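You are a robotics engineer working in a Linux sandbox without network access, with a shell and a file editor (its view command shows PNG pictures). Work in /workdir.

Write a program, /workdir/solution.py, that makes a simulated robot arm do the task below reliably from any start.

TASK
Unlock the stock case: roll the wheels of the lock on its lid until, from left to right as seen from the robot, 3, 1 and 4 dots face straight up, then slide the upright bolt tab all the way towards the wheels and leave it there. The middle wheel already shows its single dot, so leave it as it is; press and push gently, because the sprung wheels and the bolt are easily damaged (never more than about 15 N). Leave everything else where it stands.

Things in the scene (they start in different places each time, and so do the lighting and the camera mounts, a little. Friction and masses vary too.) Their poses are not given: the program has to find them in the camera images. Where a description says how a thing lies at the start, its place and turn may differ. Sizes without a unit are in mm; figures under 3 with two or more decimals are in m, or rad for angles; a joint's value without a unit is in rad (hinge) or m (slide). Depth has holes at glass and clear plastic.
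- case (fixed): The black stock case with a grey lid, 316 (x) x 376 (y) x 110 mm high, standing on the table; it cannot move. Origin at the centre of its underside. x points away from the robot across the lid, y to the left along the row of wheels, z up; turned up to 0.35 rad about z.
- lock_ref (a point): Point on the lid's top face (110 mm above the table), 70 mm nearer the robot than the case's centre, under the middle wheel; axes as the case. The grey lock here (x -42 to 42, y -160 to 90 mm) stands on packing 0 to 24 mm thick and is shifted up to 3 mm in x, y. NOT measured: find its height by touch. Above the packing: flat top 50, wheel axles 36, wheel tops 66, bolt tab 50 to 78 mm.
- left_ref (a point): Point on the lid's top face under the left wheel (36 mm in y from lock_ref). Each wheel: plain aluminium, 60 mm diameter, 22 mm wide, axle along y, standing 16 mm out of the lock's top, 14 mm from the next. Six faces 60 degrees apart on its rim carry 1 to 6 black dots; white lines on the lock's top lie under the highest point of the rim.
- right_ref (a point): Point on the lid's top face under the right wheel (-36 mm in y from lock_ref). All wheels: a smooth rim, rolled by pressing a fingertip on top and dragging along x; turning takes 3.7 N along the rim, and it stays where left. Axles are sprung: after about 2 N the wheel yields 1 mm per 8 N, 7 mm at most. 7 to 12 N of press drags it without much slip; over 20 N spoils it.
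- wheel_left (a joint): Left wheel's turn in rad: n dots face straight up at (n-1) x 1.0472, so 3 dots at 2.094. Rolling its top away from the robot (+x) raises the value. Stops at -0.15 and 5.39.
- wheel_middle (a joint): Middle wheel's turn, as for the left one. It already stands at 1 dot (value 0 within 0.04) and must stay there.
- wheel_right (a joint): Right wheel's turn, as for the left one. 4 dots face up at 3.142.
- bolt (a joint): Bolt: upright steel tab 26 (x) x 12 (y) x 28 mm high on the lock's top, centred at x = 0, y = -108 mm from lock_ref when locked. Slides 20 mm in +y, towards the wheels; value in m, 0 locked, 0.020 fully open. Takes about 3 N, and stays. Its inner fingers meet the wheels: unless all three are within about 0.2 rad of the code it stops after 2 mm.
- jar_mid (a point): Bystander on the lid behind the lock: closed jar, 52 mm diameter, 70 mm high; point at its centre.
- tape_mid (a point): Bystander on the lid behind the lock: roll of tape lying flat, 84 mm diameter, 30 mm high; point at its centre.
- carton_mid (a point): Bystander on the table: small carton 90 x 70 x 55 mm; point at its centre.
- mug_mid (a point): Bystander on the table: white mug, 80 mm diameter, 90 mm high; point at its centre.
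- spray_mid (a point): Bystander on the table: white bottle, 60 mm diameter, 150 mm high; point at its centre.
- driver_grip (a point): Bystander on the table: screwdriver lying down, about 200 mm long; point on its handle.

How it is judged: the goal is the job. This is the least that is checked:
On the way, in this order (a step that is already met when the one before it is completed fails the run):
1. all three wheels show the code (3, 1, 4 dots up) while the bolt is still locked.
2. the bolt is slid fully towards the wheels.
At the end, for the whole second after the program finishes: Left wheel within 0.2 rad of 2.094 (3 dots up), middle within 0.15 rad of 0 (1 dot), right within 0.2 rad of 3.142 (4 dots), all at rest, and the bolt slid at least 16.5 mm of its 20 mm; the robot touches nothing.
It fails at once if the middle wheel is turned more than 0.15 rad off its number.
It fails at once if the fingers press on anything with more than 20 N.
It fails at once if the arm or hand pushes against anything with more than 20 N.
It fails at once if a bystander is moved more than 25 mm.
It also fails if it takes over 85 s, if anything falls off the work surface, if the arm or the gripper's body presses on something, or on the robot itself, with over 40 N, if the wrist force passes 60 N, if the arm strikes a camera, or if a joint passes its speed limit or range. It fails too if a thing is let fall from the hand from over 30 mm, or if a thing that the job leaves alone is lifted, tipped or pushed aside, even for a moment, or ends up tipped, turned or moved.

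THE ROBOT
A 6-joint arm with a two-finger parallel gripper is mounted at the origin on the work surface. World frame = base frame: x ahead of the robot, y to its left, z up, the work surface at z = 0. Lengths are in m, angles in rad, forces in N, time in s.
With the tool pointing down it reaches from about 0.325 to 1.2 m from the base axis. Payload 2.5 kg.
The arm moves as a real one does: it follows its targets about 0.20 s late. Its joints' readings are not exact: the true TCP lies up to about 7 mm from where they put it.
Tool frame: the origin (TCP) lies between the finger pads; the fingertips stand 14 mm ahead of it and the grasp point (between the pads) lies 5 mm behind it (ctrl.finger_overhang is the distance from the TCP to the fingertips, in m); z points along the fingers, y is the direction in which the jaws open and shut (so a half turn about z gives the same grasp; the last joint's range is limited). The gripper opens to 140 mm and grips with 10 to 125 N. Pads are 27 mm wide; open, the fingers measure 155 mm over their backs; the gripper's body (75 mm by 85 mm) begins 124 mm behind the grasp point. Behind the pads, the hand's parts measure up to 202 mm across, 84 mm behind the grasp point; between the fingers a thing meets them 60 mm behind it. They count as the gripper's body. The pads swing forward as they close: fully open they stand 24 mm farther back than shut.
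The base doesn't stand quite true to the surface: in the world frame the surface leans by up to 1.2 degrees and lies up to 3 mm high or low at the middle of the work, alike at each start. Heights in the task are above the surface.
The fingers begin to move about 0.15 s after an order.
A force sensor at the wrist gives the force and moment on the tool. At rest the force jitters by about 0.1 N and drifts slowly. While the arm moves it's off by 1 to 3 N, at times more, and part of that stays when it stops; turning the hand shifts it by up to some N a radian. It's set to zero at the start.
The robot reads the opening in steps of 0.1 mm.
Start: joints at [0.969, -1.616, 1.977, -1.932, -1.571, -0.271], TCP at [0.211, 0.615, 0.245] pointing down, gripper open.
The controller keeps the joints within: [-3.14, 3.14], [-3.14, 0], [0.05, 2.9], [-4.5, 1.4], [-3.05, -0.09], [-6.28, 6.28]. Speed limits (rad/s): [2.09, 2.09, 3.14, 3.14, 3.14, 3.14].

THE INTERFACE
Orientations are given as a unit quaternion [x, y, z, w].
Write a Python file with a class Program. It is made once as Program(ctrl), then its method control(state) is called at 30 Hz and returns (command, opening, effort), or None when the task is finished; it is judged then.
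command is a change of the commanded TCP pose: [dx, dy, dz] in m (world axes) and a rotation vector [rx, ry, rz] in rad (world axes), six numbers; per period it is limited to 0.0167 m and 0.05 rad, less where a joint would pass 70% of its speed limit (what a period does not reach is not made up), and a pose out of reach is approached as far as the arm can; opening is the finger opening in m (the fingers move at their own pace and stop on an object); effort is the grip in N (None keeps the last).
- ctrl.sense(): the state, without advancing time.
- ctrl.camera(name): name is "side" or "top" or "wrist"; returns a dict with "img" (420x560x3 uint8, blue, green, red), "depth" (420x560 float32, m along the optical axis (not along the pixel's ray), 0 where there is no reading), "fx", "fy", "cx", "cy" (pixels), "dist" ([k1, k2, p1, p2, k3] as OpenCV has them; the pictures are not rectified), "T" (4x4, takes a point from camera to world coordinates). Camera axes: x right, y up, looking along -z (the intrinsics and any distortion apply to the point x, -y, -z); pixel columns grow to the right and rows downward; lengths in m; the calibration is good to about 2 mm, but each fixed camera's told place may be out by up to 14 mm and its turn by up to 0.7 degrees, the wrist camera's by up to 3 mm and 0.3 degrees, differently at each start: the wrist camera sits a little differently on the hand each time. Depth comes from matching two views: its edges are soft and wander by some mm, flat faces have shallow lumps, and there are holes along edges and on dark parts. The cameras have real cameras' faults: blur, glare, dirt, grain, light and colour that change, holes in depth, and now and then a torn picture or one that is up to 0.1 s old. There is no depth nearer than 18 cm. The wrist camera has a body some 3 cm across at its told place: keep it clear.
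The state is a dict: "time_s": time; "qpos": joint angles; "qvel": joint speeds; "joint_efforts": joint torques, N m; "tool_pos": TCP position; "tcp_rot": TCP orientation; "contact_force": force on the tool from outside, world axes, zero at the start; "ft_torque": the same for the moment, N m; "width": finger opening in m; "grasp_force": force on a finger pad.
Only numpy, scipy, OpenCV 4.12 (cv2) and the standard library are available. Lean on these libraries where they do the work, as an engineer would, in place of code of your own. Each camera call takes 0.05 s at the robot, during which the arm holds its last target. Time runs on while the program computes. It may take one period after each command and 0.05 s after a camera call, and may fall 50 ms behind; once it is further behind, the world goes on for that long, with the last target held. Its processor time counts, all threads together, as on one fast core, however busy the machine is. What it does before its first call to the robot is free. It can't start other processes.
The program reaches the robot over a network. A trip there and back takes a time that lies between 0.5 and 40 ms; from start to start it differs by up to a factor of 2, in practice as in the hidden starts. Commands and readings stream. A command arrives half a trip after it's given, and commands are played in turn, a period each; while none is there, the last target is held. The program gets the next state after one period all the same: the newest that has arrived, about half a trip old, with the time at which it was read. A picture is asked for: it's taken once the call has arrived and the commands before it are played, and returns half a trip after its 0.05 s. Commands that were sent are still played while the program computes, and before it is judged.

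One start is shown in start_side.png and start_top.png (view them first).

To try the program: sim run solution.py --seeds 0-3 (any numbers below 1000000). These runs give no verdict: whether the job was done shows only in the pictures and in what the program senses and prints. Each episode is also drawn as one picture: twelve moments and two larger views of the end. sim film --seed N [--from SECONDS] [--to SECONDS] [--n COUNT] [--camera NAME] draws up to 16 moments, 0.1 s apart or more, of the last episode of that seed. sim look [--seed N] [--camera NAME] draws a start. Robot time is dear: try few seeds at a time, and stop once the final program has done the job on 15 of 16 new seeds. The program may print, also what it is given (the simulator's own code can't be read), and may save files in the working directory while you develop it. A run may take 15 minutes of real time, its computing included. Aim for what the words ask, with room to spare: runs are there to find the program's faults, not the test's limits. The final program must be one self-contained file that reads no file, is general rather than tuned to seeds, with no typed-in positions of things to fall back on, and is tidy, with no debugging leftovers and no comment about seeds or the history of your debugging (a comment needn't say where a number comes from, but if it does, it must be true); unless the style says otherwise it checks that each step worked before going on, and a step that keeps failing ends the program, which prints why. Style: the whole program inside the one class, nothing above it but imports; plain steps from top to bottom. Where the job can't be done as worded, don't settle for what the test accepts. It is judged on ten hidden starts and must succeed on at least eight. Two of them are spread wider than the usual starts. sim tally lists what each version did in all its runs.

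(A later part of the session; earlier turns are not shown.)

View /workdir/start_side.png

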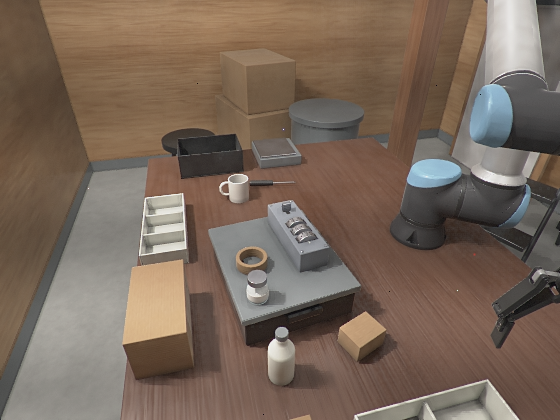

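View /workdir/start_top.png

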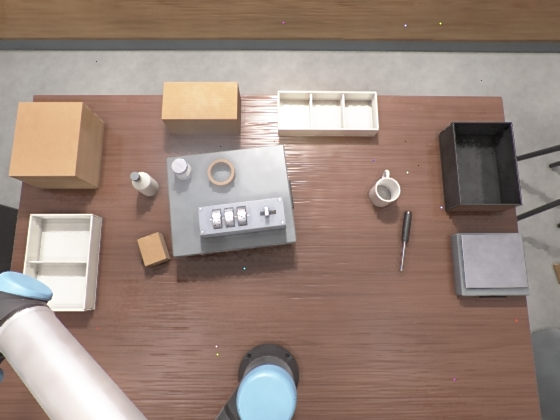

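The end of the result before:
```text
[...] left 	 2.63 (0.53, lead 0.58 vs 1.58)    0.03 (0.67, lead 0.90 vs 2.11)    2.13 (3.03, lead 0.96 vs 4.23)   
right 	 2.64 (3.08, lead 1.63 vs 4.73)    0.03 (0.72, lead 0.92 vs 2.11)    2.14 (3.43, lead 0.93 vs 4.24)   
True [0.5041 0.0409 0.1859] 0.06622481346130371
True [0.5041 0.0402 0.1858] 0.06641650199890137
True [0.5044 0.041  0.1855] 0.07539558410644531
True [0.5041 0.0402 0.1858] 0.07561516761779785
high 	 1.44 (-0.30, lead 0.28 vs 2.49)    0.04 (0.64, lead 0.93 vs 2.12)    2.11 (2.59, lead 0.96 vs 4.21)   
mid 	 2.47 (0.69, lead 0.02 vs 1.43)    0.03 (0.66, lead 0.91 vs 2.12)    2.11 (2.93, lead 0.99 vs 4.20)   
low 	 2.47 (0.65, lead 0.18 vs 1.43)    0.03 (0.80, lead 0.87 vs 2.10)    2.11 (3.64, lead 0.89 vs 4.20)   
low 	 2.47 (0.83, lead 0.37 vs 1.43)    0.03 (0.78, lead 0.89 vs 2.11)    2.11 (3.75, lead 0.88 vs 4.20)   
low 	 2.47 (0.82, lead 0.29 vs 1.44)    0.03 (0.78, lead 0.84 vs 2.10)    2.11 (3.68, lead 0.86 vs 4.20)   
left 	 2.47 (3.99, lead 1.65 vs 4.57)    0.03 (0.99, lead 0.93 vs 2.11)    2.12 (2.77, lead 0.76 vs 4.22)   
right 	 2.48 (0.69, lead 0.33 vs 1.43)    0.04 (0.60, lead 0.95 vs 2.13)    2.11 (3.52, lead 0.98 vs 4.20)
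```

```bash
cd /workdir; cat solution.py wrap.txt > dbg.py; sim run dbg.py --seeds 0; cat > lg.py <<'E'
import pickle,glob,numpy as np,sys
np.set_printoptions(precision=2,suppress=True,linewidth=200,floatmode='fixed')
f=sys.argv[1] if sys.argv[1]!='last' else sorted(glob.glob('d/r_*'))[-1]
d=pickle.load(open(f,'rb'));o,A=d['o'],d['A']
t0,t1,k=float(sys.argv[2]),float(sys.argv[3]),int(sys.argv[4])
for tag,st,tg,fz in d['log'][::k]:
    if t0<=st['time_s']<=t1:
        print('%.2f'%st['time_s'],((tg-o)@A-[0,0,.014])*1e3,((st['tool_pos']-o)@A-[0,0,.014])*1e3,(st['contact_force']-fz)@A,st['ft_torque']@A,'%.1f %.1f'%(st['width']*1e3,st['grasp_force']),tag[-32:])
E
python3 lg.py last 6 16 2
```

```text
seed 0: ran (42.25 s, 0.05 s of it while the program computed)
  peaks (forces smoothed over 0.04 s; joint_speed as a share of its limit): {'wrist_N': 9.9, 'joint_speed': 0.36}
  printed:
    6.9 s: left wheel at 1.01 rad (lead 0.39)
    21.9 s: left wheel at 2.09 rad (lead 0.29)
    21.9 s: right wheel at 2.03 rad (lead 0.50)
    Stopped: the dots of the right wheel cannot be read
    /workdir/d/r_1799220309358.pk
seed 0 drawn, picture: /workdir/pics/film_11_0.png
1 run
6.00 [-50.16  11.44  45.12] [-56.42 -19.15  51.60] [ 6.30 -3.57  0.72] [-0.25 -0.20 -0.06] 0.0 0.0 dial/read_wheel/move/glide
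6.07 [-48.46  19.50  43.44] [-54.85 -12.06  50.12] [ 5.56 -3.75  0.58] [-0.22 -0.21 -0.06] 0.0 0.0 dial/read_wheel/move/glide
6.13 [-47.02  26.37  42.01] [-53.15  -4.23  48.53] [ 5.38 -4.61  0.18] [-0.21 -0.21 -0.06] 0.0 0.0 dial/read_wheel/move/glide
6.20 [-45.92  31.60  40.92] [-51.44   3.87  46.82] [ 5.81 -4.12  0.45] [-0.18 -0.24 -0.06] 0.0 0.0 dial/read_wheel/move/glide
6.27 [-45.23  34.88  40.23] [-49.80  11.73  45.16] [ 5.33 -4.71  0.06] [-0.15 -0.23 -0.06] 0.0 0.0 dial/read_wheel/move/glide
6.33 [-45.00  36.00  40.00] [-48.35  18.93  43.68] [ 5.64 -4.33  0.62] [-0.12 -0.23 -0.07] 0.0 0.0 dial/read_wheel/move/glide
6.40 [-45.00  36.00  40.00] [-47.15  24.91  42.38] [ 5.79 -3.64 -0.49] [-0.11 -0.24 -0.06] 0.0 0.0 dial/read_wheel/settle/hold
6.47 [-45.00  36.00  40.00] [-46.27  29.42  41.42] [ 5.58 -3.89  0.03] [-0.10 -0.23 -0.07] 0.0 0.0 dial/read_wheel/settle/hold
6.53 [-45.00  36.00  40.00] [-45.76  32.27  40.74] [ 5.73 -4.24  0.08] [-0.12 -0.23 -0.06] 0.0 0.0 dial/read_wheel/settle/hold
6.60 [-45.00  36.00  40.00] [-45.44  33.97  40.42] [ 5.89 -4.02  0.01] [-0.14 -0.23 -0.06] 0.0 0.0 dial/read_wheel/settle/hold
6.67 [-45.00  36.00  40.00] [-45.22  34.91  40.31] [ 6.11 -3.77 -0.01] [-0.16 -0.21 -0.07] 0.0 0.0 dial/read_wheel/settle/hold
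6.73 [-45.00  36.00  40.00] [-45.17  35.44  40.13] [ 5.95 -3.89  0.18] [-0.16 -0.22 -0.06] 0.0 0.0 dial/read_wheel/settle/hold
6.80 [-45.00  36.00  40.00] [-45.06  35.71  40.10] [ 5.68 -3.91  0.11] [-0.17 -0.21 -0.06] 0.0 0.0 dial/read_wheel/settle/hold
6.87 [-45.00  36.00  40.00] [-45.04  35.88  40.07] [ 5.65 -3.91  0.00] [-0.18 -0.21 -0.06] 0.0 0.0 dial/read_wheel/settle/hold
7.11 [-43.89  36.00  40.00] [-45.03  36.04  40.03] [ 5.48 -3.89 -0.10] [-0.17 -0.21 -0.06] 0.0 0.0 dial/stroke/move/glide
7.17 [-40.69  36.00  40.00] [-45.04  36.03  40.02] [ 5.44 -3.83 -0.17] [-0.18 -0.21 -0.06] 0.0 0.0 dial/stroke/move/glide
7.24 [-35.78  36.00  40.00] [-44.76  35.98  40.04] [ 5.53 -3.70 -0.25] [-0.18 -0.18 -0.06] 0.0 0.0 dial/stroke/move/glide
7.31 [-29.77  36.00  40.00] [-43.75  35.99  39.93] [ 5.57 -3.86 -0.13] [-0.18 -0.15 -0.06] 0.0 0.0 dial/stroke/move/glide
7.38 [-23.37  36.00  40.00] [-41.52  36.04  40.03] [ 5.65 -3.63  0.04] [-0.18 -0.14 -0.06] 0.0 0.0 dial/stroke/move/glide
7.44 [-17.35  36.00  40.00] [-37.95  36.04  40.06] [ 4.76 -3.54 -0.29] [-0.18 -0.16 -0.06] 0.0 0.0 dial/stroke/move/glide
7.51 [-12.45  36.00  40.00] [-33.32  36.08  40.07] [ 5.08 -3.60 -0.16] [-0.17 -0.17 -0.06] 0.0 0.0 dial/stroke/move/glide
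7.58 [-9.24 36.00 40.00] [-27.97  36.06  40.14] [ 5.86 -3.47 -0.60] [-0.18 -0.20 -0.06] 0.0 0.0 dial/stroke/move/glide
7.64 [-8.13 36.00 40.00] [-22.56  36.08  40.13] [ 5.87 -4.08 -0.16] [-0.17 -0.25 -0.06] 0.0 0.0 dial/stroke/move/glide
7.71 [-8.13 36.00 39.11] [-17.66  36.05  40.09] [ 5.71 -3.50 -0.07] [-0.18 -0.27 -0.06] 0.0 0.0 dial/stroke/move/glide
7.78 [-8.13 36.00 36.61] [-13.85  36.03  40.05] [ 6.06 -3.65  0.06] [-0.17 -0.29 -0.06] 0.0 0.0 dial/stroke/move/glide
7.84 [-8.13 36.00 33.00] [-11.37  36.03  39.85] [ 6.29 -3.71  0.48] [-0.18 -0.27 -0.06] 0.0 0.0 dial/stroke/move/glide
7.91 [-8.13 36.00 29.00] [-9.88 36.04 39.07] [ 5.75 -3.47  0.72] [-0.18 -0.25 -0.06] 0.0 0.0 dial/stroke/move/glide
7.97 [-8.13 36.00 25.39] [-9.01 36.05 37.47] [ 5.66 -4.20  0.35] [-0.18 -0.24 -0.06] 0.0 0.0 dial/stroke/move/glide
8.04 [-8.13 36.00 22.89] [-8.54 36.02 34.84] [ 5.70 -3.73  0.18] [-0.17 -0.23 -0.06] 0.0 0.0 dial/stroke/move/glide
8.11 [-8.13 36.00 22.00] [-8.33 36.06 31.72] [ 5.97 -3.90  0.50] [-0.18 -0.23 -0.06] 0.0 0.0 dial/stroke/move/glide
8.18 [-8.13 36.00 22.00] [-8.27 36.06 28.57] [ 5.42 -3.69  0.10] [-0.18 -0.22 -0.06] 0.0 0.0 al/stroke/zero_force/settle/hold
8.24 [-8.13 36.00 22.00] [-8.30 36.05 25.93] [ 5.82 -3.91  0.15] [-0.18 -0.22 -0.06] 0.0 0.0 al/stroke/zero_force/settle/hold
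8.31 [-8.13 36.00 22.00] [-8.24 36.02 24.21] [ 5.77 -4.14  0.06] [-0.19 -0.22 -0.07] 0.0 0.0 al/stroke/zero_force/settle/hold
8.38 [-8.13 36.00 22.00] [-8.22 36.00 23.18] [ 5.97 -4.17 -0.19] [-0.17 -0.22 -0.06] 0.0 0.0 al/stroke/zero_force/settle/hold
8.44 [-8.13 36.00 22.00] [-8.19 36.03 22.64] [ 5.58 -4.05  0.16] [-0.18 -0.22 -0.06] 0.0 0.0 al/stroke/zero_force/settle/hold
8.51 [-8.13 36.00 22.00] [-8.17 36.05 22.35] [ 5.75 -3.65  0.04] [-0.18 -0.22 -0.07] 0.0 0.0 al/stroke/zero_force/settle/hold
8.57 [-8.13 36.00 22.00] [-8.14 36.02 22.21] [ 5.94 -3.97  0.08] [-0.18 -0.22 -0.06] 0.0 0.0 al/stroke/zero_force/settle/hold
8.64 [-8.13 36.00 22.00] [-8.14 36.03 22.10] [ 5.80 -4.07  0.15] [-0.18 -0.22 -0.06] 0.0 0.0 dial/stroke/zero_force/hold
8.71 [-8.13 36.00 22.00] [-8.14 36.03 22.09] [ 6.02 -3.99  0.23] [-0.18 -0.22 -0.06] 0.0 0.0 dial/stroke/zero_force/hold
8.78 [-8.13 36.00 21.80] [-8.14 36.02 22.03] [ 0.30  0.22 -0.06] [-0.18 -0.21 -0.06] 0.0 0.0 dial/stroke
8.84 [-8.13 36.00 21.60] [-8.17 36.03 22.00] [0.02 0.13 0.14] [-0.17 -0.21 -0.06] 0.0 0.0 dial/stroke
8.91 [-8.13 36.00 21.40] [-8.13 36.04 21.99] [ 0.01 -0.01  0.16] [-0.18 -0.22 -0.06] 0.0 0.0 dial/stroke
8.97 [-8.13 36.00 21.20] [-8.15 36.03 21.89] [ 0.18 -0.18  0.09] [-0.18 -0.22 -0.06] 0.0 0.0 dial/stroke
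9.04 [-8.13 36.00 21.00] [-8.12 36.04 21.75] [-0.09 -0.00  0.18] [-0.19 -0.23 -0.06] 0.0 0.0 dial/stroke
9.11 [-8.13 36.00 20.80] [-8.15 36.01 21.56] [-0.17 -0.18  0.07] [-0.19 -0.22 -0.06] 0.0 0.0 dial/stroke
9.18 [-8.13 36.00 20.60] [-8.17 36.04 21.34] [-0.08 -0.04  0.18] [-0.18 -0.22 -0.06] 0.0 0.0 dial/stroke
9.24 [-8.13 36.00 20.40] [-8.11 36.03 21.22] [-0.13  0.01  0.04] [-0.18 -0.22 -0.07] 0.0 0.0 dial/stroke
9.31 [-8.13 36.00 20.20] [-8.16 36.02 21.00] [ 0.10 -0.16  0.14] [-0.18 -0.22 -0.06] 0.0 0.0 dial/stroke
9.38 [-8.13 36.00 20.00] [-8.13 36.02 20.82] [0.11 0.24 0.15] [-0.17 -0.22 -0.07] 0.0 0.0 dial/stroke
9.44 [-8.13 36.00 19.80] [-8.14 36.03 20.58] [-0.19  0.11  0.42] [-0.18 -0.22 -0.06] 0.0 0.0 dial/stroke
9.51 [-8.13 36.00 19.60] [-8.13 36.01 20.39] [ 0.00  0.17 -0.15] [-0.18 -0.22 -0.07] 0.0 0.0 dial/stroke
9.57 [-8.13 36.00 19.40] [-8.17 36.00 20.18] [ 0.09  0.08 -0.04] [-0.18 -0.22 -0.06] 0.0 0.0 dial/stroke
9.64 [-8.13 36.00 19.20] [-8.14 36.04 19.99] [ 0.39 -0.03  0.10] [-0.18 -0.22 -0.06] 0.0 0.0 dial/stroke
9.71 [-8.13 36.00 19.00] [-8.12 36.00 19.82] [ 0.02 -0.01 -0.15] [-0.19 -0.23 -0.06] 0.0 0.0 dial/stroke
9.78 [-8.13 36.00 18.80] [-8.14 36.04 19.60] [ 0.01 -0.13  0.12] [-0.18 -0.23 -0.06] 0.0 0.0 dial/stroke
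9.84 [-8.13 36.00 18.60] [-8.14 36.00 19.41] [ 0.16 -0.09  0.28] [-0.18 -0.22 -0.06] 0.0 0.0 dial/stroke
9.91 [-8.13 36.00 18.40] [-8.14 36.00 19.20] [-0.03 -0.10  0.11] [-0.18 -0.22 -0.07] 0.0 0.0 dial/stroke
9.97 [-8.13 36.00 18.20] [-8.13 36.03 19.01] [-0.18 -0.15  0.20] [-0.19 -0.22 -0.07] 0.0 0.0 dial/stroke
10.04 [-8.13 36.00 18.00] [-8.13 36.01 18.79] [-0.18 -0.05  0.18] [-0.18 -0.22 -0.06] 0.0 0.0 dial/stroke
10.11 [-8.13 36.00 17.80] [-8.13 36.00 18.57] [-0.15  0.03  0.26] [-0.18 -0.22 -0.07] 0.0 0.0 dial/stroke
10.18 [-8.13 36.00 17.60] [-8.15 36.03 18.42] [0.12 0.18 0.19] [-0.18 -0.22 -0.06] 0.0 0.0 dial/stroke
10.24 [-8.13 36.00 17.40] [-8.12 36.04 18.23] [-0.04  0.10  0.31] [-0.17 -0.22 -0.06] 0.0 0.0 dial/stroke
10.31 [-8.13 36.00 17.20] [-8.13 36.01 18.02] [ 0.18 -0.15 -0.02] [-0.19 -0.23 -0.06] 0.0 0.0 dial/stroke
10.38 [-8.13 36.00 17.00] [-8.13 36.04 17.82] [0.17 0.05 0.22] [-0.18 -0.23 -0.06] 0.0 0.0 dial/stroke
10.44 [-8.13 36.00 16.80] [-8.12 36.02 17.63] [-0.13  0.31  0.26] [-0.18 -0.22 -0.06] 0.0 0.0 dial/stroke
10.51 [-8.13 36.00 16.60] [-8.14 36.02 17.41] [0.04 0.20 0.17] [-0.17 -0.22 -0.06] 0.0 0.0 dial/stroke
10.57 [-8.13 36.00 16.40] [-8.15 36.02 17.17] [-0.12  0.01  0.19] [-0.17 -0.22 -0.06] 0.0 0.0 dial/stroke
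10.64 [-8.13 36.00 16.20] [-8.17 36.04 16.99] [ 0.10 -0.15  0.03] [-0.18 -0.23 -0.06] 0.0 0.0 dial/stroke
10.71 [-8.13 36.00 16.00] [-8.13 36.03 16.80] [0.08 0.05 0.14] [-0.18 -0.21 -0.06] 0.0 0.0 dial/stroke
10.78 [-8.13 36.00 15.80] [-8.14 36.03 16.59] [-0.04  0.10  0.19] [-0.17 -0.22 -0.06] 0.0 0.0 dial/stroke
10.84 [-8.13 36.00 15.60] [-8.14 36.04 16.41] [0.05 0.13 0.09] [-0.17 -0.22 -0.06] 0.0 0.0 dial/stroke
10.91 [-8.13 36.00 15.40] [-8.16 36.05 16.18] [0.28 0.27 0.16] [-0.18 -0.22 -0.07] 0.0 0.0 dial/stroke
10.97 [-8.13 36.00 15.20] [-8.15 36.02 16.00] [ 0.14 -0.02  0.12] [-0.17 -0.23 -0.06] 0.0 0.0 dial/stroke
11.04 [-8.13 36.00 15.00] [-8.12 36.03 15.79] [0.00 0.16 0.09] [-0.18 -0.23 -0.06] 0.0 0.0 dial/stroke
11.11 [-8.13 36.00 14.80] [-8.13 36.05 15.63] [-0.15 -0.00 -0.09] [-0.17 -0.22 -0.06] 0.0 0.0 dial/stroke
11.18 [-8.13 36.00 14.60] [-8.13 36.03 15.40] [-0.28 -0.08 -0.21] [-0.18 -0.21 -0.07] 0.0 0.0 dial/stroke
11.24 [-8.13 36.00 14.40] [-8.13 36.02 15.22] [-0.07  0.15 -0.27] [-0.18 -0.22 -0.06] 0.0 0.0 dial/stroke
11.31 [-8.13 36.00 14.20] [-8.14 36.02 15.03] [-0.21 -0.08 -0.17] [-0.18 -0.21 -0.06] 0.0 0.0 dial/stroke
11.38 [-8.13 36.00 14.00] [-8.13 36.02 14.80] [-0.10 -0.22 -0.22] [-0.19 -0.20 -0.06] 0.0 0.0 dial/stroke
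11.44 [-8.13 36.00 13.80] [-8.16 36.02 14.59] [-0.06 -0.08 -0.28] [-0.17 -0.20 -0.06] 0.0 0.0 dial/stroke
11.51 [-8.13 36.00 13.60] [-8.17 36.02 14.40] [-0.08  0.10 -0.32] [-0.18 -0.22 -0.06] 0.0 0.0 dial/stroke
11.57 [-8.13 36.00 13.43] [-8.13 36.03 14.25] [-1.06 -0.10  2.16] [-0.26  0.11 -0.07] 0.0 1.0 dial/stroke
11.64 [-8.13 36.00 13.31] [-8.11 36.04 14.09] [-1.62 -0.40  3.28] [-0.30  0.27 -0.07] 0.0 1.5 dial/stroke
11.71 [-8.13 36.00 13.21] [-8.08 36.06 13.96] [-2.04 -0.29  4.16] [-0.34  0.44 -0.07] 0.0 2.0 dial/stroke
11.78 [-8.13 36.00 13.12] [-8.04 36.07 13.85] [-2.29 -0.31  4.99] [-0.38  0.60 -0.07] 0.0 2.4 dial/stroke
11.84 [-8.13 36.00 13.05] [-8.01 36.06 13.75] [-2.83 -0.66  5.55] [-0.41  0.75 -0.07] 0.0 2.8 dial/stroke
11.91 [-8.13 36.00 12.99] [-8.00 36.05 13.66] [-3.06 -0.58  6.36] [-0.44  0.86 -0.08] 0.0 3.1 dial/stroke
11.97 [-8.13 36.00 12.94] [-8.00 36.07 13.60] [-3.15 -0.74  6.55] [-0.47  0.96 -0.08] 0.0 3.4 dial/stroke
12.04 [-8.13 36.00 12.90] [-8.00 36.07 13.48] [-3.61 -0.66  7.15] [-0.49  1.04 -0.08] 0.0 3.6 dial/stroke
12.11 [-8.13 36.00 12.86] [-7.97 36.07 13.48] [-3.47 -0.68  7.44] [-0.50  1.04 -0.08] 0.0 3.7 dial/stroke
12.18 [-8.11 36.00 12.84] [-7.97 36.08 13.40] [-3.52 -0.82  7.63] [-0.51  1.04 -0.08] 0.0 3.8 dial/stroke
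12.24 [-7.93 36.00 12.81] [-7.95 36.05 13.37] [-3.61 -0.64  7.69] [-0.52  1.05 -0.07] 0.0 3.9 dial/stroke
12.31 [-7.57 36.00 12.79] [-7.93 36.07 13.37] [-3.76 -0.78  8.11] [-0.53  1.04 -0.08] 0.0 4.0 dial/stroke
12.38 [-7.04 36.00 12.77] [-7.83 36.07 13.38] [-3.83 -0.66  7.92] [-0.54  1.06 -0.08] 0.0 4.1 dial/stroke
12.44 [-6.36 36.00 12.75] [-7.75 36.06 13.30] [-4.04 -0.69  8.32] [-0.58  1.06 -0.08] 0.0 4.2 dial/stroke
12.51 [-5.53 36.00 12.74] [-7.44 36.05 13.31] [-3.83 -0.67  8.28] [-0.65  1.06 -0.08] 0.0 4.2 dial/stroke
12.57 [-4.58 36.00 12.73] [-7.05 36.03 13.31] [-3.77 -0.94  8.60] [-0.70  1.07 -0.08] 0.0 4.2 dial/stroke
12.64 [-3.53 36.00 12.73] [-6.49 36.06 13.27] [-3.96 -1.16  8.74] [-0.72  1.08 -0.08] 0.0 4.3 dial/stroke
12.71 [-2.40 36.00 12.72] [-5.80 36.04 13.27] [-3.76 -1.39  8.70] [-0.72  1.08 -0.08] 0.0 4.3 dial/stroke
12.78 [-1.21 36.00 12.71] [-4.98 36.06 13.29] [-3.99 -1.15  8.41] [-0.73  1.10 -0.08] 0.0 4.3 dial/stroke
12.84 [ 0.00 36.00 12.71] [-4.03 36.05 13.26] [-3.96 -1.37  8.78] [-0.75  1.10 -0.08] 0.0 4.3 dial/stroke
12.91 [ 1.21 36.00 12.70] [-3.02 36.04 13.25] [-3.83 -1.60  8.48] [-0.77  1.12 -0.07] 0.0 4.3 dial/stroke
12.97 [ 2.40 36.00 12.69] [-1.90 36.05 13.27] [-3.53 -1.49  8.82] [-0.78  1.12 -0.08] 0.0 4.3 dial/stroke
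13.04 [ 3.53 36.00 12.69] [-0.74 36.03 13.24] [-3.62 -1.49  8.89] [-0.79  1.13 -0.08] 0.0 4.3 dial/stroke
13.11 [ 4.58 36.00 12.68] [ 0.42 36.02 13.23] [-3.91 -1.16  8.53] [-0.79  1.14 -0.07] 0.0 4.3 dial/stroke
13.18 [ 5.53 36.00 12.68] [ 1.58 36.04 13.22] [-3.95 -1.45  8.74] [-0.80  1.16 -0.07] 0.0 4.3 dial/stroke
13.24 [ 6.36 36.00 12.67] [ 2.69 36.03 13.19] [-3.95 -1.60  8.46] [-0.82  1.16 -0.07] 0.0 4.3 dial/stroke
13.31 [ 7.04 36.00 12.65] [ 3.78 36.02 13.19] [-3.75 -1.72  8.45] [-0.83  1.17 -0.07] 0.0 4.3 dial/stroke
13.38 [ 7.57 36.00 12.65] [ 4.78 36.02 13.18] [-3.93 -1.43  8.50] [-0.84  1.18 -0.06] 0.0 4.3 dial/stroke
13.44 [ 7.93 36.00 12.64] [ 5.65 36.01 13.14] [-4.43 -1.44  8.76] [-0.84  1.18 -0.06] 0.0 4.4 dial/stroke
13.51 [ 8.11 36.00 12.63] [ 6.45 36.03 13.17] [-4.14 -1.44  8.70] [-0.85  1.18 -0.06] 0.0 4.4 dial/stroke
13.57 [ 8.13 36.00 12.62] [ 7.09 36.02 13.14] [-3.78 -1.74  8.47] [-0.85  1.18 -0.06] 0.0 4.4 dial/stroke
13.64 [ 8.13 36.00 12.62] [ 7.63 35.99 13.13] [-3.76 -1.91  8.44] [-0.87  1.18 -0.06] 0.0 4.4 dial/stroke
13.71 [ 8.13 36.00 12.61] [ 7.91 36.00 13.12] [-3.76 -1.85  8.75] [-0.87  1.18 -0.06] 0.0 4.4 dial/stroke
13.78 [ 8.13 36.00 12.61] [ 8.12 36.00 13.11] [-3.76 -1.76  8.76] [-0.86  1.18 -0.06] 0.0 4.4 dial/stroke
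13.84 [ 8.13 36.00 12.77] [ 8.21 36.01 13.10] [-3.70 -1.77  8.68] [-0.87  1.18 -0.06] 0.0 4.4 dial/stroke/move/glide
13.91 [ 8.13 36.00 14.01] [ 8.28 36.01 13.10] [-3.80 -1.69  8.99] [-0.86  1.18 -0.06] 0.0 4.4 dial/stroke/move/glide
13.97 [ 8.13 36.00 15.92] [ 8.35 36.03 13.20] [-4.01 -1.76  8.83] [-0.86  1.17 -0.06] 0.0 4.3 dial/stroke/move/glide
14.04 [ 8.13 36.00 17.59] [ 8.28 36.00 13.41] [-3.20 -1.25  6.60] [-0.79  0.89 -0.06] 0.0 3.4 dial/stroke/move/glide
14.11 [ 8.13 36.00 18.25] [ 8.21 35.96 14.02] [-1.42 -0.94  2.35] [-0.62  0.25 -0.07] 0.0 1.2 dial/stroke/move/glide
14.18 [ 8.13 36.00 18.25] [ 8.09 36.02 15.03] [-0.37  0.34 -0.11] [-0.18 -0.22 -0.06] 0.0 0.0 dial/stroke/hold
14.24 [ 7.90 36.00 18.25] [ 8.13 36.02 16.23] [-0.15  0.08 -0.05] [-0.18 -0.21 -0.06] 0.0 0.0 dial/stroke/move/glide
14.31 [ 6.09 36.00 18.25] [ 8.17 36.06 17.13] [-0.16  0.19  0.07] [-0.18 -0.22 -0.06] 0.0 0.0 dial/stroke/move/glide
14.38 [ 2.88 36.00 18.25] [ 8.11 36.03 17.64] [ 0.14 -0.01  0.07] [-0.17 -0.23 -0.06] 0.0 0.0 dial/stroke/move/glide
14.44 [-0.98 36.00 18.25] [ 7.60 36.09 17.96] [ 0.34  0.21 -0.51] [-0.18 -0.27 -0.06] 0.0 0.0 dial/stroke/move/glide
14.51 [-4.62 36.00 18.25] [ 6.36 36.03 18.09] [0.36 0.31 0.39] [-0.17 -0.27 -0.07] 0.0 0.0 dial/stroke/move/glide
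14.57 [-7.20 36.00 18.25] [ 4.15 36.04 18.17] [ 0.43 -0.06  0.03] [-0.18 -0.26 -0.06] 0.0 0.0 dial/stroke/move/glide
14.64 [-8.13 36.00 18.25] [ 1.32 36.03 18.24] [ 0.31 -0.14 -0.40] [-0.18 -0.24 -0.06] 0.0 0.0 dial/stroke/move/glide
14.71 [-8.13 36.00 17.87] [-1.67 36.02 18.27] [-0.11  0.07 -0.04] [-0.18 -0.20 -0.06] 0.0 0.0 dial/stroke/move/glide
14.78 [-8.13 36.00 17.03] [-4.20 36.03 18.24] [0.08 0.16 0.40] [-0.17 -0.18 -0.06] 0.0 0.0 dial/stroke/move/glide
14.84 [-8.13 36.00 16.35] [-5.87 36.04 18.20] [-0.32  0.04 -0.23] [-0.18 -0.19 -0.06] 0.0 0.0 dial/stroke/move/glide
14.91 [-8.13 36.00 16.25] [-6.88 36.05 17.94] [-0.14 -0.15 -0.25] [-0.18 -0.21 -0.06] 0.0 0.0 al/stroke/zero_force/settle/hold
14.97 [-8.13 36.00 16.25] [-7.45 36.05 17.49] [-0.11  0.23 -0.12] [-0.18 -0.20 -0.06] 0.0 0.0 al/stroke/zero_force/settle/hold
15.04 [-8.13 36.00 16.25] [-7.80 36.04 16.97] [-0.21 -0.02 -0.25] [-0.19 -0.22 -0.07] 0.0 0.0 al/stroke/zero_force/settle/hold
15.11 [-8.13 36.00 16.25] [-7.96 36.04 16.68] [ 0.01  0.27 -0.10] [-0.17 -0.21 -0.07] 0.0 0.0 al/stroke/zero_force/settle/hold
15.18 [-8.13 36.00 16.25] [-8.06 36.05 16.48] [-0.06  0.10  0.17] [-0.18 -0.22 -0.06] 0.0 0.0 al/stroke/zero_force/settle/hold
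15.24 [-8.13 36.00 16.25] [-8.09 36.02 16.37] [0.16 0.23 0.02] [-0.19 -0.22 -0.06] 0.0 0.0 dial/stroke/zero_force/hold
15.31 [-8.13 36.00 16.25] [-8.11 36.04 16.33] [-0.02  0.03  0.03] [-0.18 -0.23 -0.06] 0.0 0.0 dial/stroke/zero_force/hold
15.38 [-8.13 36.00 16.15] [-8.12 36.03 16.33] [ 0.04 -0.01 -0.00] [-0.18 -0.22 -0.07] 0.0 0.0 dial/stroke
15.44 [-8.13 36.00 15.95] [-8.12 36.03 16.30] [-0.15 -0.13  0.08] [-0.19 -0.22 -0.06] 0.0 0.0 dial/stroke
15.51 [-8.13 36.00 15.75] [-8.16 36.02 16.25] [ 0.01 -0.18 -0.04] [-0.18 -0.23 -0.07] 0.0 0.0 dial/stroke
15.57 [-8.13 36.00 15.55] [-8.13 36.02 16.21] [ 0.03 -0.23  0.29] [-0.18 -0.23 -0.07] 0.0 0.0 dial/stroke
15.64 [-8.13 36.00 15.35] [-8.14 36.02 16.07] [ 0.26 -0.07 -0.03] [-0.18 -0.23 -0.07] 0.0 0.0 dial/stroke
15.71 [-8.13 36.00 15.15] [-8.12 36.05 15.92] [0.19 0.28 0.23] [-0.18 -0.22 -0.06] 0.0 0.0 dial/stroke
15.78 [-8.13 36.00 14.95] [-8.18 36.03 15.69] [ 0.03  0.17 -0.22] [-0.18 -0.22 -0.06] 0.0 0.0 dial/stroke
15.84 [-8.13 36.00 14.75] [-8.15 36.03 15.53] [-0.01  0.23 -0.20] [-0.19 -0.22 -0.06] 0.0 0.0 dial/stroke
15.91 [-8.13 36.00 14.55] [-8.15 36.04 15.35] [-0.19  0.38 -0.17] [-0.18 -0.23 -0.06] 0.0 0.0 dial/stroke
15.97 [-8.13 36.00 14.35] [-8.15 36.01 15.12] [-0.27  0.35 -0.08] [-0.17 -0.22 -0.07] 0.0 0.0 dial/stroke
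```

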